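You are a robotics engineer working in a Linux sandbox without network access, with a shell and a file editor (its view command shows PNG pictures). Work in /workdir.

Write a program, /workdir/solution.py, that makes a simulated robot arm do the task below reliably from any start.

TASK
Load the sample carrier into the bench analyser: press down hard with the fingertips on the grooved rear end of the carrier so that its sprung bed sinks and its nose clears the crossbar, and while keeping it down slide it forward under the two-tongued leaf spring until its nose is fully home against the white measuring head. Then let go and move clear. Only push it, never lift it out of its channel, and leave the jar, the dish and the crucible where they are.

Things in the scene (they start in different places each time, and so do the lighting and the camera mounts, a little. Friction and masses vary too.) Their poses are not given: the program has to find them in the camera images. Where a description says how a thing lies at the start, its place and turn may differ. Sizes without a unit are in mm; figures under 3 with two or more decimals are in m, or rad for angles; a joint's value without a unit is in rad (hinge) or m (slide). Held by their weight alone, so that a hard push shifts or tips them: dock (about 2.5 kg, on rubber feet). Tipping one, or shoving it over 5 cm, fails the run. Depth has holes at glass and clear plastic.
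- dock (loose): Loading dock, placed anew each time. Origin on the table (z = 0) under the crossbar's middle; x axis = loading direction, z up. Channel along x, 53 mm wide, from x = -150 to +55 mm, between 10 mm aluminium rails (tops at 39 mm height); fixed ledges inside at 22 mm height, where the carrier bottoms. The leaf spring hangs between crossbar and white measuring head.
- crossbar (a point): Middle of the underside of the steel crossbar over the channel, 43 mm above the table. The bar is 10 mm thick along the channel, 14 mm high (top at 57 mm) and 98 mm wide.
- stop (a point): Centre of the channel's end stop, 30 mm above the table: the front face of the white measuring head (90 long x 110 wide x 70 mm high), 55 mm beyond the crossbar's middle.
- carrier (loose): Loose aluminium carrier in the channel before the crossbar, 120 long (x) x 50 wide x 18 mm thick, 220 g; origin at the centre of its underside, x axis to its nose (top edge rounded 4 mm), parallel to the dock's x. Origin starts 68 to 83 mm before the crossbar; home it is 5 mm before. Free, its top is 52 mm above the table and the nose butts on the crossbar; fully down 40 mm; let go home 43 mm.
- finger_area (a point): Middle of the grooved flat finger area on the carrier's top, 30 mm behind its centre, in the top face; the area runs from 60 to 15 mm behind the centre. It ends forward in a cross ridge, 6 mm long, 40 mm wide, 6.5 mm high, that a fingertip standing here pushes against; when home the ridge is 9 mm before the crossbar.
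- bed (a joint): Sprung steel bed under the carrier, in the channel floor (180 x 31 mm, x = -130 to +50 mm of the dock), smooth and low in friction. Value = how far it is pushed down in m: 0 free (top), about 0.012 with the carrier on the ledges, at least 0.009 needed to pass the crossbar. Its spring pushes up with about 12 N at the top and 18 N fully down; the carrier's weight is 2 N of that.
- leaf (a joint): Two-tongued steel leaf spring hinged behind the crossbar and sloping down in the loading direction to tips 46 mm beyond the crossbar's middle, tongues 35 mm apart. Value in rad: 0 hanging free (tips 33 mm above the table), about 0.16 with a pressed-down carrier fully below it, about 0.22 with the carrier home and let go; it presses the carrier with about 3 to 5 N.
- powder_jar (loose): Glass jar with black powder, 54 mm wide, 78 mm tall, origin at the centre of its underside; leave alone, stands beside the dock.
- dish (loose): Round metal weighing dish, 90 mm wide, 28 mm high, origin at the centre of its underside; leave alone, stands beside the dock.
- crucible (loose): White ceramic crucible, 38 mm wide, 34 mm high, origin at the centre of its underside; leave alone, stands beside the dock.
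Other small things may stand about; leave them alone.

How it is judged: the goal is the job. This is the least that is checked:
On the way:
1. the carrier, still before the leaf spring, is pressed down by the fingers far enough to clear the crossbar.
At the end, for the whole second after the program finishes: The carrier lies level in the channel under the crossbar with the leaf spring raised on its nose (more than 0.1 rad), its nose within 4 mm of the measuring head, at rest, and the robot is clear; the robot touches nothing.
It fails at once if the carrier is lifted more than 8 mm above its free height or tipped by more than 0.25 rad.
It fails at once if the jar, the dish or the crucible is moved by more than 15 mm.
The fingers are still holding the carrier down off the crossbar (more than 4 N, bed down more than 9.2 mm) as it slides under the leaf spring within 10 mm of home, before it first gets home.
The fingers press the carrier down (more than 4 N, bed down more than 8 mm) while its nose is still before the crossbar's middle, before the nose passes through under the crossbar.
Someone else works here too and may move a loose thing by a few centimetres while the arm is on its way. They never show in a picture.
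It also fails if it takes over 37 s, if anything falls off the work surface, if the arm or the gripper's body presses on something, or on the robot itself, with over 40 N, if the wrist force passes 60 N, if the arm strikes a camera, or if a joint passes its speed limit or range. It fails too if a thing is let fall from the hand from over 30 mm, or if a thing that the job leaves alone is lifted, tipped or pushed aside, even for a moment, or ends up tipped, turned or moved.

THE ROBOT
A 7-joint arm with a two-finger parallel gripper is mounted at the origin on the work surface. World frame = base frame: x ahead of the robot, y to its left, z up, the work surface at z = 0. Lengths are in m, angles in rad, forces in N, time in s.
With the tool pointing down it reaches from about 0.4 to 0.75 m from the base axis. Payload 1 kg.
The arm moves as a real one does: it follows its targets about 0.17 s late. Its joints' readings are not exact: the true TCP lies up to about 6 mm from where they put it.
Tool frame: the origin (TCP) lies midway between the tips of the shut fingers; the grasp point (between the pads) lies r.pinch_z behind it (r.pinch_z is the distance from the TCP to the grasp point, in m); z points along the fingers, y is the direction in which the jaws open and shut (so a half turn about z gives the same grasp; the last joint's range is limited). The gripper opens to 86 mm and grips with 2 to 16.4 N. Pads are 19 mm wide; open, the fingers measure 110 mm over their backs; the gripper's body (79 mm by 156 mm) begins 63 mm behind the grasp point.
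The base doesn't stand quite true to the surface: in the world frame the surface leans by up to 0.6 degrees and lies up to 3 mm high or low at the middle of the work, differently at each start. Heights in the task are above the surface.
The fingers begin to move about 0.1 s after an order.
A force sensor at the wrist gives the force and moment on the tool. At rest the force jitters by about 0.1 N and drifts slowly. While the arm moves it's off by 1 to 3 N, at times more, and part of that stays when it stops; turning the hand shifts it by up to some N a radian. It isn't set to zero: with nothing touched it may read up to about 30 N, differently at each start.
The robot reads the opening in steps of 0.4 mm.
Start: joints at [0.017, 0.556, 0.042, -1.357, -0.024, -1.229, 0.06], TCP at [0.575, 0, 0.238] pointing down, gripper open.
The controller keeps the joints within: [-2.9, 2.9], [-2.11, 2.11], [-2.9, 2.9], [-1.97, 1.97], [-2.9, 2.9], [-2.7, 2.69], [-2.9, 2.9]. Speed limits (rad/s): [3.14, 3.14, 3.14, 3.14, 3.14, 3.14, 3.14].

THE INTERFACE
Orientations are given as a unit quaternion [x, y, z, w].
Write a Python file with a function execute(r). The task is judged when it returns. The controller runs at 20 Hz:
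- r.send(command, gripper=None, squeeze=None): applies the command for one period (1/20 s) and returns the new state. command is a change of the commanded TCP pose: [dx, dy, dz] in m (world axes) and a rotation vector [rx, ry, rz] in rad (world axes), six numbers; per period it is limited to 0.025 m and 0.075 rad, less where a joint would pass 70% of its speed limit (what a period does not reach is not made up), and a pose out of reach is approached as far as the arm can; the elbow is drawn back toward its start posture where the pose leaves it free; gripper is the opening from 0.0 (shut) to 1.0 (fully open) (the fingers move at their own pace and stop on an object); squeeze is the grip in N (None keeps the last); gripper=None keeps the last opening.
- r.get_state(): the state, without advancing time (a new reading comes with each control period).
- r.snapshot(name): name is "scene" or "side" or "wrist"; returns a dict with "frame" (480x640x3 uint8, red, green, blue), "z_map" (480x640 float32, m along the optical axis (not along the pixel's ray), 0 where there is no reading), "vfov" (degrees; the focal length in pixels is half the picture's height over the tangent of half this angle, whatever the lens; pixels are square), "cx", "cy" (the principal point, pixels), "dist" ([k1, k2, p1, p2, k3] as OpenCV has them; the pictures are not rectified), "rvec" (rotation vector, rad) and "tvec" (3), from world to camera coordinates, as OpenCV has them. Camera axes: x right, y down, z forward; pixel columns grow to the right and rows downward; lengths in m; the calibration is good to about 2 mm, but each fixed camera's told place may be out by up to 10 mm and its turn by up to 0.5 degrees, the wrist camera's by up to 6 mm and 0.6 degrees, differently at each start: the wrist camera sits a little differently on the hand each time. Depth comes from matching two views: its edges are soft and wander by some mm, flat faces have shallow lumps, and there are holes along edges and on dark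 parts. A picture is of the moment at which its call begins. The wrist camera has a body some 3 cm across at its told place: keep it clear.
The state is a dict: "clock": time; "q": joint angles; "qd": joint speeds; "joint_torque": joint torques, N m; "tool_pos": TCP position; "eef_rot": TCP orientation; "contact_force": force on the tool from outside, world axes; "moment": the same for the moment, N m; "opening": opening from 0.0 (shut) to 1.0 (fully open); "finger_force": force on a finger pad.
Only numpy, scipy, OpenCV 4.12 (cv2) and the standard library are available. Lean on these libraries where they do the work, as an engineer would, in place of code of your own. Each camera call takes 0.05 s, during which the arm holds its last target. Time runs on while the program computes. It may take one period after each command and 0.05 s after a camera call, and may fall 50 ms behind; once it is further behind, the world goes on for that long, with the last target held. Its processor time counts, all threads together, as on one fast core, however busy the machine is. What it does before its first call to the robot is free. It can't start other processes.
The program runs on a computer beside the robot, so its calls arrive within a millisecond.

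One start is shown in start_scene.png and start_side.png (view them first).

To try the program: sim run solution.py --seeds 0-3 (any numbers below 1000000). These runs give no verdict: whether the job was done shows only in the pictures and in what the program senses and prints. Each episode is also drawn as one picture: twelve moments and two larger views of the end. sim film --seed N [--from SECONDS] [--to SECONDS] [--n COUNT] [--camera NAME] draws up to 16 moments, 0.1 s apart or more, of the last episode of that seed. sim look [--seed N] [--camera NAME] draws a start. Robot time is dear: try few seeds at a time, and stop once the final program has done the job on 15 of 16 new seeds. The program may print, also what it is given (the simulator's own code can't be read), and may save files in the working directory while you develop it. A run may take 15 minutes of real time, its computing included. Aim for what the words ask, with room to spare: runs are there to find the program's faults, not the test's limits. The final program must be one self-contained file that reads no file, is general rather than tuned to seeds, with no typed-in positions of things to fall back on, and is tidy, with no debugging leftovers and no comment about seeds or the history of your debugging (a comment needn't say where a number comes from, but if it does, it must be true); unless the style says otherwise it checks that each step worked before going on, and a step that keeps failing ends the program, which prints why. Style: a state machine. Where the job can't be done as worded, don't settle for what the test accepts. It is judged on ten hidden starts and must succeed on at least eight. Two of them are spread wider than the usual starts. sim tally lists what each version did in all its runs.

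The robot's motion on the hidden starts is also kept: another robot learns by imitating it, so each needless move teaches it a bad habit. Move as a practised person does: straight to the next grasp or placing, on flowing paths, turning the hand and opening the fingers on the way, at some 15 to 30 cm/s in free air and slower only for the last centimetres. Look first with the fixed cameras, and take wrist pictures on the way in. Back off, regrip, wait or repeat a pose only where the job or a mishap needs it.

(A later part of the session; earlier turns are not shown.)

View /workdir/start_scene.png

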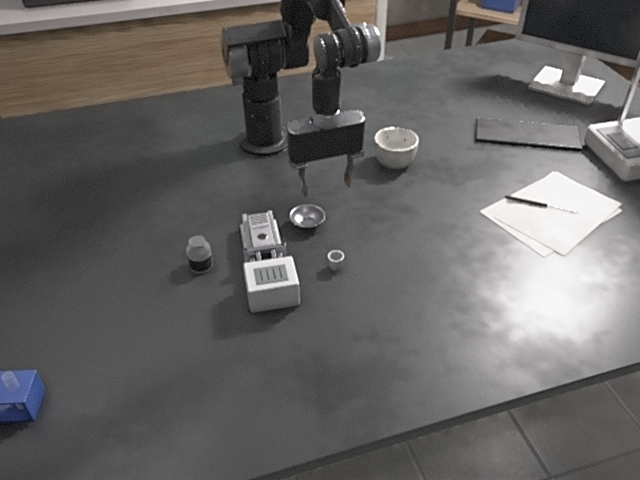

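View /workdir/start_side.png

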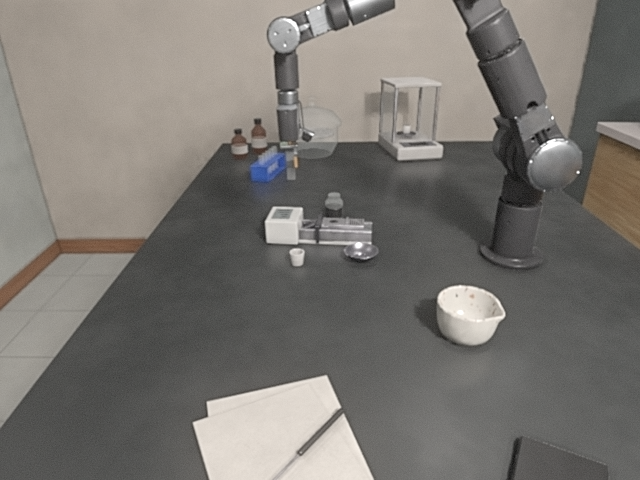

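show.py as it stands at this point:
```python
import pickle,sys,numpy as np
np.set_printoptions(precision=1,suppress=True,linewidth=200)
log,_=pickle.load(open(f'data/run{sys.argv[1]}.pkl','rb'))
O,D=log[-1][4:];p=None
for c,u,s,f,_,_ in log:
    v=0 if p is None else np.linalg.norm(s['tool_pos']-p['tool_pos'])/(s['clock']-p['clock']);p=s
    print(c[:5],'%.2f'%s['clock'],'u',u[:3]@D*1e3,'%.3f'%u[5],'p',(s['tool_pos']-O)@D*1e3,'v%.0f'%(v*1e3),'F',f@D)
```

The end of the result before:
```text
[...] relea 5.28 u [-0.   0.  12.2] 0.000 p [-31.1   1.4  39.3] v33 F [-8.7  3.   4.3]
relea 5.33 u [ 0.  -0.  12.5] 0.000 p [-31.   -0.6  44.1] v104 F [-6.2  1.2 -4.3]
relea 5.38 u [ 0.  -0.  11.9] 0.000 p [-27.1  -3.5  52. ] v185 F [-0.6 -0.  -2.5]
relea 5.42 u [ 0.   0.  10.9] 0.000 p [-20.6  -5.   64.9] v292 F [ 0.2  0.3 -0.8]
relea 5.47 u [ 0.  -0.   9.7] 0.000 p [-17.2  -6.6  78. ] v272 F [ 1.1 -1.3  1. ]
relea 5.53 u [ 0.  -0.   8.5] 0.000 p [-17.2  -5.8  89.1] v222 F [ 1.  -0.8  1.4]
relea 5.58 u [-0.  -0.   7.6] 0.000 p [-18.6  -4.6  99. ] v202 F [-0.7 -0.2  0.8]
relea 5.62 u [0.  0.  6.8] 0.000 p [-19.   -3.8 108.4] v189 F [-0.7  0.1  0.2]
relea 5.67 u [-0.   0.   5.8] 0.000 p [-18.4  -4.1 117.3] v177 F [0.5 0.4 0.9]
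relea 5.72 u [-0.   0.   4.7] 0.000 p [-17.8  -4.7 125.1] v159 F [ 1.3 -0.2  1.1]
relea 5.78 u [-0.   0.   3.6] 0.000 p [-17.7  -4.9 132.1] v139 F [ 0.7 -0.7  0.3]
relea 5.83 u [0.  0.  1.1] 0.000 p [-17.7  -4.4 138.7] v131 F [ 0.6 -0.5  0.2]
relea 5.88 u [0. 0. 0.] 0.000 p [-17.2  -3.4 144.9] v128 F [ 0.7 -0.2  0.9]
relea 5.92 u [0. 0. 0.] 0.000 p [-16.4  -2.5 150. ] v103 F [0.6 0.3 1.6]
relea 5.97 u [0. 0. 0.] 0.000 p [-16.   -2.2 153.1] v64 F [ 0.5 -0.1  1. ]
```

View /workdir/pics/film_11_1.png

```bash
cd /workdir; python3 show.py 232538 | tail -115
```

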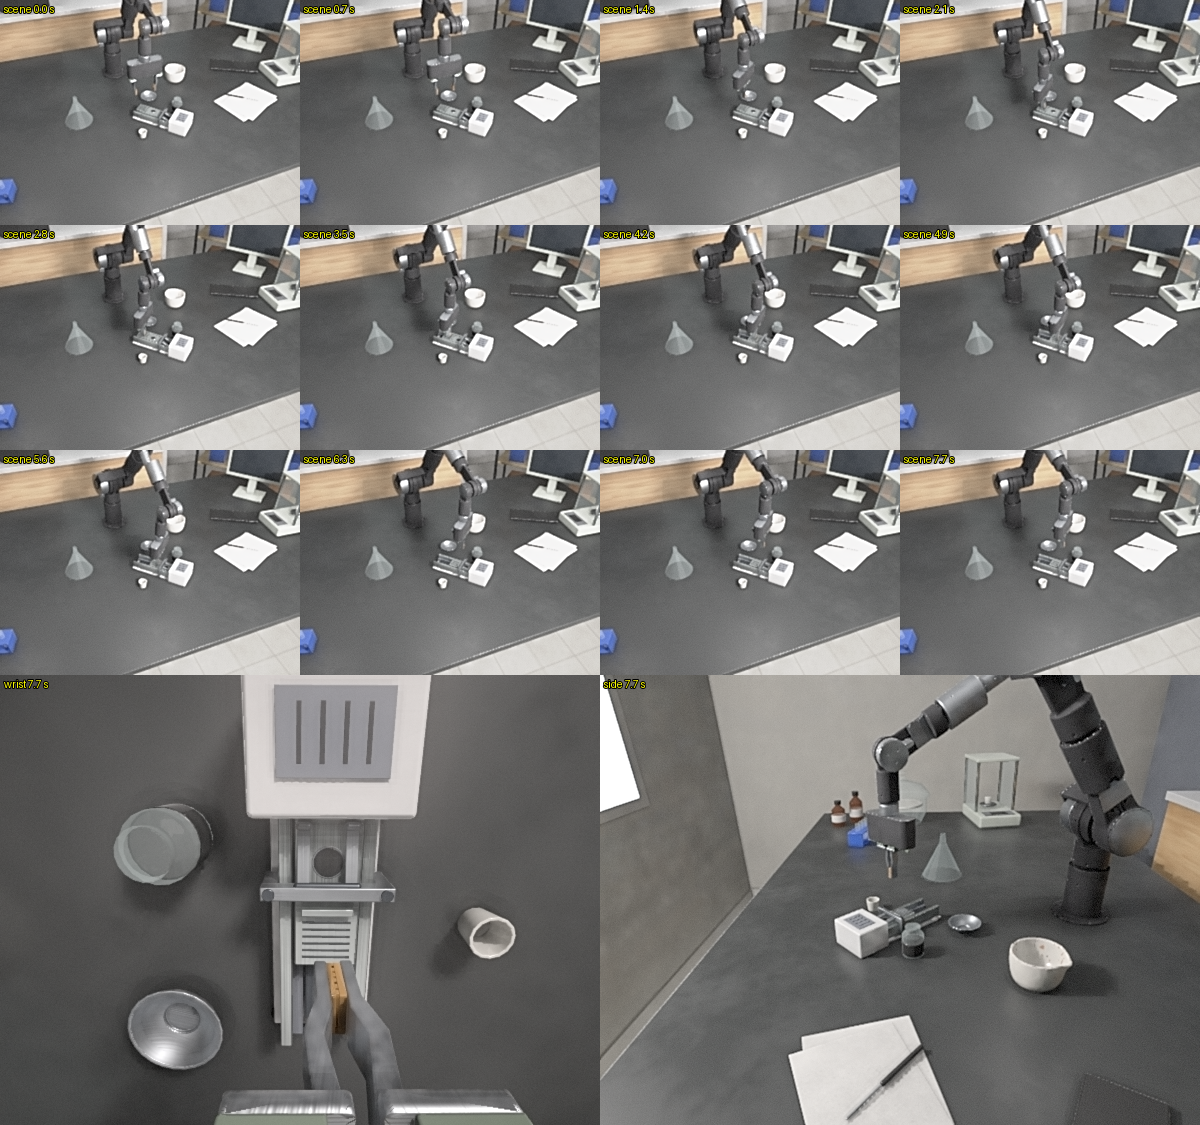

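```text
appro 0.55 u [-1.1  1.8 -1.3] 0.015 p [-54.  -90.9 236.3] v0 F [0.2 0.2 0.3]
appro 0.60 u [-2.2  3.7 -2.6] 0.030 p [-54.  -90.9 236.4] v2 F [ 0.   0.2 -0.3]
appro 0.65 u [-3.2  5.5 -4. ] 0.045 p [-53.5 -91.5 236.8] v19 F [ 0.9 -0.6 -0.1]
appro 0.70 u [-4.3  7.2 -5.4] 0.060 p [-54.8 -90.5 236.2] v36 F [ 0.6 -0.7 -0.1]
appro 0.75 u [-4.7  8.1 -6.4] 0.065 p [-58.  -87.3 233.6] v106 F [ 0.3 -0.  -1. ]
appro 0.80 u [-4.5  8.2 -6.9] 0.065 p [-61.3 -82.4 229.4] v143 F [-0.7 -0.6  0.8]
appro 0.85 u [-4.5  8.2 -7.5] 0.065 p [-64.9 -75.9 224.6] v178 F [-0.8  0.4 -0.1]
appro 0.90 u [-4.5  8.1 -8.1] 0.065 p [-68.8 -69.1 219. ] v193 F [0.6 0.5 0.5]
appro 0.95 u [-4.4  7.9 -8.6] 0.063 p [-73.2 -61.9 212.6] v210 F [ 0.3 -0.   0.2]
appro 1.00 u [-4.1  7.6 -9. ] 0.060 p [-77.5 -54.3 205.5] v225 F [-0.4 -0.3  1.3]
appro 1.05 u [-3.8  7.1 -9.6] 0.056 p [-81.6 -46.5 197.8] v235 F [-0.8  0.9  1. ]
appro 1.10 u [ -7.1  12.8 -20.3] 0.075 p [-85.5 -38.9 189.5] v238 F [-0.6  1.2 -0.4]
appro 1.20 u [ -2.5   4.4 -11.3] 0.037 p [-94.5 -22.5 168.2] v283 F [ 0.1  0.6 -1.9]
appro 1.25 u [ -1.3   2.3 -11.8] 0.027 p [-98.1 -15.6 158.5] v249 F [ 0.5  0.5 -0.8]
appro 1.30 u [ -1.    1.8 -10.7] 0.026 p [-99.9 -12.  151.2] v166 F [0.1 0.1 1.7]
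appro 1.35 u [ -2.1   3.4 -18.2] 0.022 p [-101.    -9.6  143.5] v163 F [ 0.2 -0.4  1.5]
appro 1.45 u [-0.6  0.4 -7.2] -0.004 p [-103.8   -2.6  120.4] v244 F [ 2.2 -0.4 -2.4]
appro 1.50 u [  0.2  -1.5 -11.9] -0.005 p [-105.4    0.7  110.9] v203 F [-1.2  0.4 -0.9]
appro 1.60 u [-1.1 -0.2 -5. ] 0.004 p [-102.9    2.2   95.2] v159 F [ 1.7  0.9 -1.3]
appro 1.65 u [-1.3 -0.3 -3.7] -0.001 p [-104.2    2.7   88.7] v134 F [ 0.   0.9 -0. ]
appro 1.70 u [-0.2 -0.8 -3.6] -0.004 p [-105.5    2.    83.4] v109 F [-0.7 -1.   0.6]
appro 1.75 u [ 0.5 -0.3 -3. ] -0.004 p [-107.1    1.8   77.9] v115 F [ 0.  -0.4  0.1]
press 1.80 u [ 0.2 -0.  -2.2] 0.000 p [-109.1    2.    72.6] v114 F [-0.3  0.6  0.9]
press 1.85 u [ 0.2 -0.1 -2.2] 0.000 p [-110.2    1.8   68.1] v93 F [ 0.3 -0.7  1.1]
press 1.90 u [ 0.3 -0.1 -2.2] 0.000 p [-110.7    2.    64.3] v77 F [ 0.3 -0.6  0.3]
press 1.95 u [ 0.3 -0.2 -2.3] 0.000 p [-110.9    2.4   61. ] v66 F [ 0.7 -0.4 -0.5]
press 2.00 u [ 0.3 -0.2 -2.3] 0.000 p [-110.9    2.6   58.1] v59 F [ 0.1 -0.1 -0.4]
press 2.05 u [ 0.3 -0.2 -2.3] 0.000 p [-110.9    2.7   55.4] v54 F [ 0.1 -0.  -0.1]
press 2.10 u [ 0.3 -0.2 -2.3] 0.000 p [-110.8    2.7   52.8] v52 F [ 0.  -0.2 -0.3]
press 2.15 u [ 0.3 -0.2 -2.3] 0.000 p [-110.9    2.7   50.4] v47 F [-0.1  1.1  6.9]
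press 2.20 u [ 0.   0.  -1.6] 0.000 p [-110.8    2.7   49.2] v24 F [-0.5  1.7  9.2]
press 2.25 u [ 0.   0.  -1.4] 0.000 p [-110.8    2.7   47.2] v40 F [-0.6  1.3 10.5]
press 2.30 u [ 0.   0.  -1.1] 0.000 p [-110.9    2.6   45.1] v42 F [-0.3  1.9 11.1]
press 2.35 u [ 0.   0.  -0.9] 0.000 p [-110.9    2.6   43.6] v30 F [-1.   2.  12.1]
press 2.40 u [ 0.   0.  -0.8] 0.000 p [-110.9    2.6   42.3] v27 F [-1.1  1.9 13.1]
press 2.45 u [ 0.   0.  -0.6] 0.000 p [-110.9    2.6   41.1] v24 F [-1.1  2.  13.2]
press 2.50 u [ 0.   0.  -0.5] 0.000 p [-110.9    2.6   40.1] v19 F [-0.8  2.2 13.6]
press 2.55 u [ 0.   0.  -0.4] 0.000 p [-110.9    2.6   39.4] v16 F [-0.9  2.2 13.8]
press 2.60 u [ 0.   0.  -0.3] 0.000 p [-110.9    2.6   38.7] v13 F [-0.6  2.6 18.9]
press 2.65 u [ 0.   0.  -0.3] 0.000 p [-110.9    2.6   38.7] v0 F [-0.7  2.9 19.3]
slide 2.75 u [ 2.5  0.1 -0. ] 0.000 p [-110.9    2.6   38.7] v1 F [-1.   3.3 22.9]
slide 2.80 u [3.  0.1 0.1] 0.000 p [-110.9    2.6   38.7] v1 F [-2.   3.9 24.6]
slide 2.85 u [3.  0.2 0.1] 0.000 p [-110.8    2.6   38.6] v1 F [-3.7  4.2 26.5]
slide 2.90 u [3.  0.2 0.2] 0.000 p [-110.8    2.6   38.6] v0 F [-5.6  4.1 27.2]
slide 2.95 u [3.  0.2 0.2] 0.000 p [-110.8    2.6   38.6] v1 F [-7.7  3.8 28.1]
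slide 3.00 u [3.  0.2 0.3] 0.000 p [-110.6    2.5   38.6] v4 F [-9.8  3.3 28.5]
slide 3.05 u [3.  0.1 0.3] 0.000 p [-108.8    1.8   38.7] v39 F [-9.7  1.5 26.2]
slide 3.10 u [3.  0.1 0.2] 0.000 p [-105.2    1.2   38.7] v74 F [-8.3  1.1 24. ]
slide 3.15 u [3.  0.  0.1] 0.000 p [-101.9    1.2   38.7] v66 F [-7.6  0.4 22.5]
slide 3.20 u [3.  0.  0.1] 0.000 p [-98.4   1.2  38.7] v70 F [-6.9 -0.  20.8]
slide 3.25 u [ 3. -0. -0.] 0.000 p [-95.1   1.2  38.7] v65 F [-6.4  0.2 19.4]
slide 3.30 u [ 3.   0.  -0.1] 0.000 p [-91.9   1.2  38.7] v64 F [-6.9  0.2 19.4]
slide 3.35 u [ 3.   0.  -0.1] 0.000 p [-88.7   1.1  38.7] v63 F [-7.5  0.1 19.1]
slide 3.40 u [ 3.   0.  -0.1] 0.000 p [-85.8   1.2  38.7] v59 F [-6.9 -0.3 19.6]
slide 3.45 u [ 3.  -0.  -0.1] 0.000 p [-82.8   1.1  38.7] v59 F [-6.8  0.2 20. ]
slide 3.50 u [ 3.  0. -0.] 0.000 p [-80.    1.1  38.7] v57 F [-6.9  0.3 19.5]
slide 3.55 u [ 3.   0.  -0.1] 0.000 p [-77.1   1.1  38.7] v57 F [-6.7  0.4 19.7]
slide 3.60 u [ 3.   0.  -0.1] 0.000 p [-74.2   1.1  38.7] v58 F [-7.1  0.1 19.6]
slide 3.65 u [ 3.   0.  -0.1] 0.000 p [-71.3   1.1  38.7] v59 F [-7.3  0.3 19.9]
slide 3.70 u [ 3.  0. -0.] 0.000 p [-68.4   1.1  38.7] v58 F [-7.6  0.3 20.2]
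slide 3.75 u [ 3.  0. -0.] 0.000 p [-65.4   1.1  38.7] v58 F [-6.7  0.  20.9]
slide 3.80 u [ 3.  0. -0.] 0.000 p [-62.5   1.1  38.7] v58 F [-7.1  0.3 21.3]
slide 3.85 u [3. 0. 0.] 0.000 p [-59.6   1.1  38.7] v58 F [-6.9  0.6 20.1]
slide 3.90 u [ 2.7  0.  -0. ] 0.000 p [-59.3   1.1  38.7] v6 F [-11.3   0.1  23.3]
slide 3.95 u [2.6 0.  0.1] 0.000 p [-59.2   1.1  38.6] v2 F [-13.2   1.2  25.8]
slide 4.00 u [2.6 0.  0.2] 0.000 p [-57.9   1.1  38.6] v26 F [-13.5   1.4  25.8]
slide 4.05 u [2.4 0.1 0.2] 0.000 p [-54.9   1.1  38.7] v61 F [-12.5   1.6  26. ]
slide 4.10 u [2.  0.1 0.2] 0.000 p [-51.6   1.1  38.6] v66 F [-12.1   1.4  24.1]
slide 4.15 u [1.5 0.1 0.1] 0.000 p [-48.7   1.   38.7] v58 F [-11.6   0.8  23.9]
slide 4.20 u [1.  0.  0.1] 0.000 p [-46.4   1.   38.7] v47 F [-11.6   0.9  22.9]
slide 4.25 u [0.9 0.  0.1] 0.000 p [-44.2   1.   38.7] v43 F [-11.4   0.6  21.9]
slide 4.30 u [0.9 0.  0. ] 0.000 p [-42.2   1.   38.7] v39 F [-10.2   0.9  21.3]
slide 4.35 u [0.9 0.  0. ] 0.000 p [-40.    1.   38.7] v45 F [-9.4  0.9 20.4]
slide 4.40 u [ 0.9  0.  -0. ] 0.000 p [-38.1   1.   38.7] v38 F [-9.   0.8 19.6]
slide 4.45 u [ 0.9  0.  -0.1] 0.000 p [-37.1   1.   38.7] v20 F [-9.9  0.1 19.4]
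slide 4.50 u [ 0.9  0.  -0.1] 0.000 p [-37.1   1.   38.7] v1 F [-10.4   0.3  20.1]
slide 4.55 u [ 0.9  0.  -0. ] 0.000 p [-37.1   1.   38.7] v1 F [-11.4  -0.1  20.9]
slide 4.60 u [ 0.9 -0.  -0. ] 0.000 p [-37.    1.   38.7] v1 F [-12.3  -0.3  21.6]
slide 4.65 u [ 0.9 -0.   0. ] 0.000 p [-37.    1.   38.7] v1 F [-13.    0.1  22.5]
slide 4.70 u [0.9 0.  0.1] 0.000 p [-37.    1.   38.7] v0 F [-13.9   0.3  22.8]
slide 4.75 u [0.9 0.  0.1] 0.000 p [-36.    0.9  38.7] v21 F [-12.6   0.6  22.7]
slide 4.80 u [0.9 0.  0.1] 0.000 p [-33.8   0.8  38.7] v44 F [-11.5   0.2  21.7]
slide 4.85 u [0.9 0.  0. ] 0.000 p [-32.    0.7  38.7] v35 F [-10.8  -0.4  20.7]
slide 4.90 u [ 0.9 -0.  -0. ] 0.000 p [-31.3   0.7  38.7] v14 F [-11.8  -0.3  21. ]
slide 4.95 u [ 0.9 -0.   0. ] 0.000 p [-31.3   0.7  38.7] v0 F [-12.7  -0.4  21.3]
slide 5.00 u [ 0.9 -0.   0. ] 0.000 p [-30.7   0.7  38.7] v11 F [-13.   -0.1  21.8]
slide 5.05 u [ 0.9 -0.   0. ] 0.000 p [-29.8   0.7  38.7] v18 F [-13.3  -0.5  22.7]
slide 5.10 u [ 0.9 -0.   0.1] 0.000 p [-29.9   0.6  38.7] v1 F [-13.1   0.4  21.8]
slide 5.15 u [0.9 0.  0. ] 0.000 p [-29.8   0.6  38.7] v1 F [-14.1   0.2  22.9]
slide 5.20 u [0.9 0.  0.1] 0.000 p [-29.9   0.6  38.7] v1 F [-14.8   0.3  23.2]
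slide 5.25 u [0.9 0.  0.1] 0.000 p [-29.8   0.7  38.7] v0 F [-15.3   0.7  23.4]
slide 5.30 u [0.9 0.  0.1] 0.000 p [-29.8   0.7  38.7] v1 F [-16.2   0.4  23.9]
slide 5.35 u [0.9 0.  0.1] 0.000 p [-29.8   0.7  38.8] v1 F [-16.9   0.5  24.2]
relea 5.40 u [0.  0.  2.3] 0.000 p [-29.8   0.7  38.7] v0 F [-17.6   0.5  24.3]
relea 5.45 u [-0.   0.   2.3] 0.000 p [-29.8   0.7  38.8] v1 F [-17.8  -0.1  22.1]
relea 5.50 u [-0.  -0.   4.8] 0.000 p [-29.8   0.7  38.8] v1 F [-17.4  -0.8  19. ]
relea 5.55 u [ 0.  -0.   7.2] 0.000 p [-29.8   0.7  38.9] v1 F [-16.3  -1.9  15.3]
relea 5.60 u [ 0.  -0.   9.8] 0.000 p [-29.8   0.8  39. ] v3 F [-14.8  -3.6   7.1]
relea 5.65 u [-0.   0.  12.3] 0.000 p [-29.8   1.2  40.8] v36 F [-12.5  -5.    1.4]
relea 5.70 u [-0.   0.  12.5] 0.000 p [-29.3   3.5  45.7] v109 F [-10.7  -2.1  -6.2]
relea 5.75 u [-0.   0.  11.7] 0.000 p [-22.5   5.8  53.5] v212 F [ 1.1  1.8 -4.6]
relea 5.80 u [-0.  -0.  10.8] 0.000 p [-12.7   4.9  67. ] v335 F [ 3.1 -1.5 -0.6]
relea 5.85 u [-0.  -0.   9.5] 0.000 p [-11.4   5.2  79.8] v258 F [0.4 0.4 0.3]
relea 5.90 u [-0.   0.   8.4] 0.000 p [-12.8   3.8  90.2] v212 F [-0.2  0.6 -0.7]
relea 5.95 u [-0.   0.   7.5] 0.000 p [-13.8   3.1 100.1] v199 F [-1.4 -0.2 -1. ]
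relea 6.00 u [-0.  -0.   6.7] 0.000 p [-12.7   4.2 109.6] v192 F [-1.5 -0.4  0.4]
relea 6.05 u [-0.   0.   5.7] 0.000 p [-11.6   5.1 118.3] v175 F [ 0.2 -0.6  0.7]
relea 6.10 u [-0.   0.   4.6] 0.000 p [-12.    4.5 126. ] v155 F [ 0.2  0.4 -0.1]
relea 6.15 u [-0.  -0.   3.5] 0.000 p [-12.8   3.5 132.7] v137 F [-0.  -0.7 -0.3]
relea 6.20 u [ 0. -0.  1.] 0.000 p [-12.5   4.  138.7] v120 F [-0.5  0.3 -0.1]
relea 6.25 u [0. 0. 0.] 0.000 p [-10.7   5.  144.2] v118 F [0.4 0.5 0.5]
relea 6.30 u [0. 0. 0.] 0.000 p [ -8.8   5.4 148.8] v99 F [ 0.4 -0.1 -0.3]
relea 6.35 u [0. 0. 0.] 0.000 p [ -8.2   5.1 151.8] v61 F [-0.3 -0.  -0.4]
```

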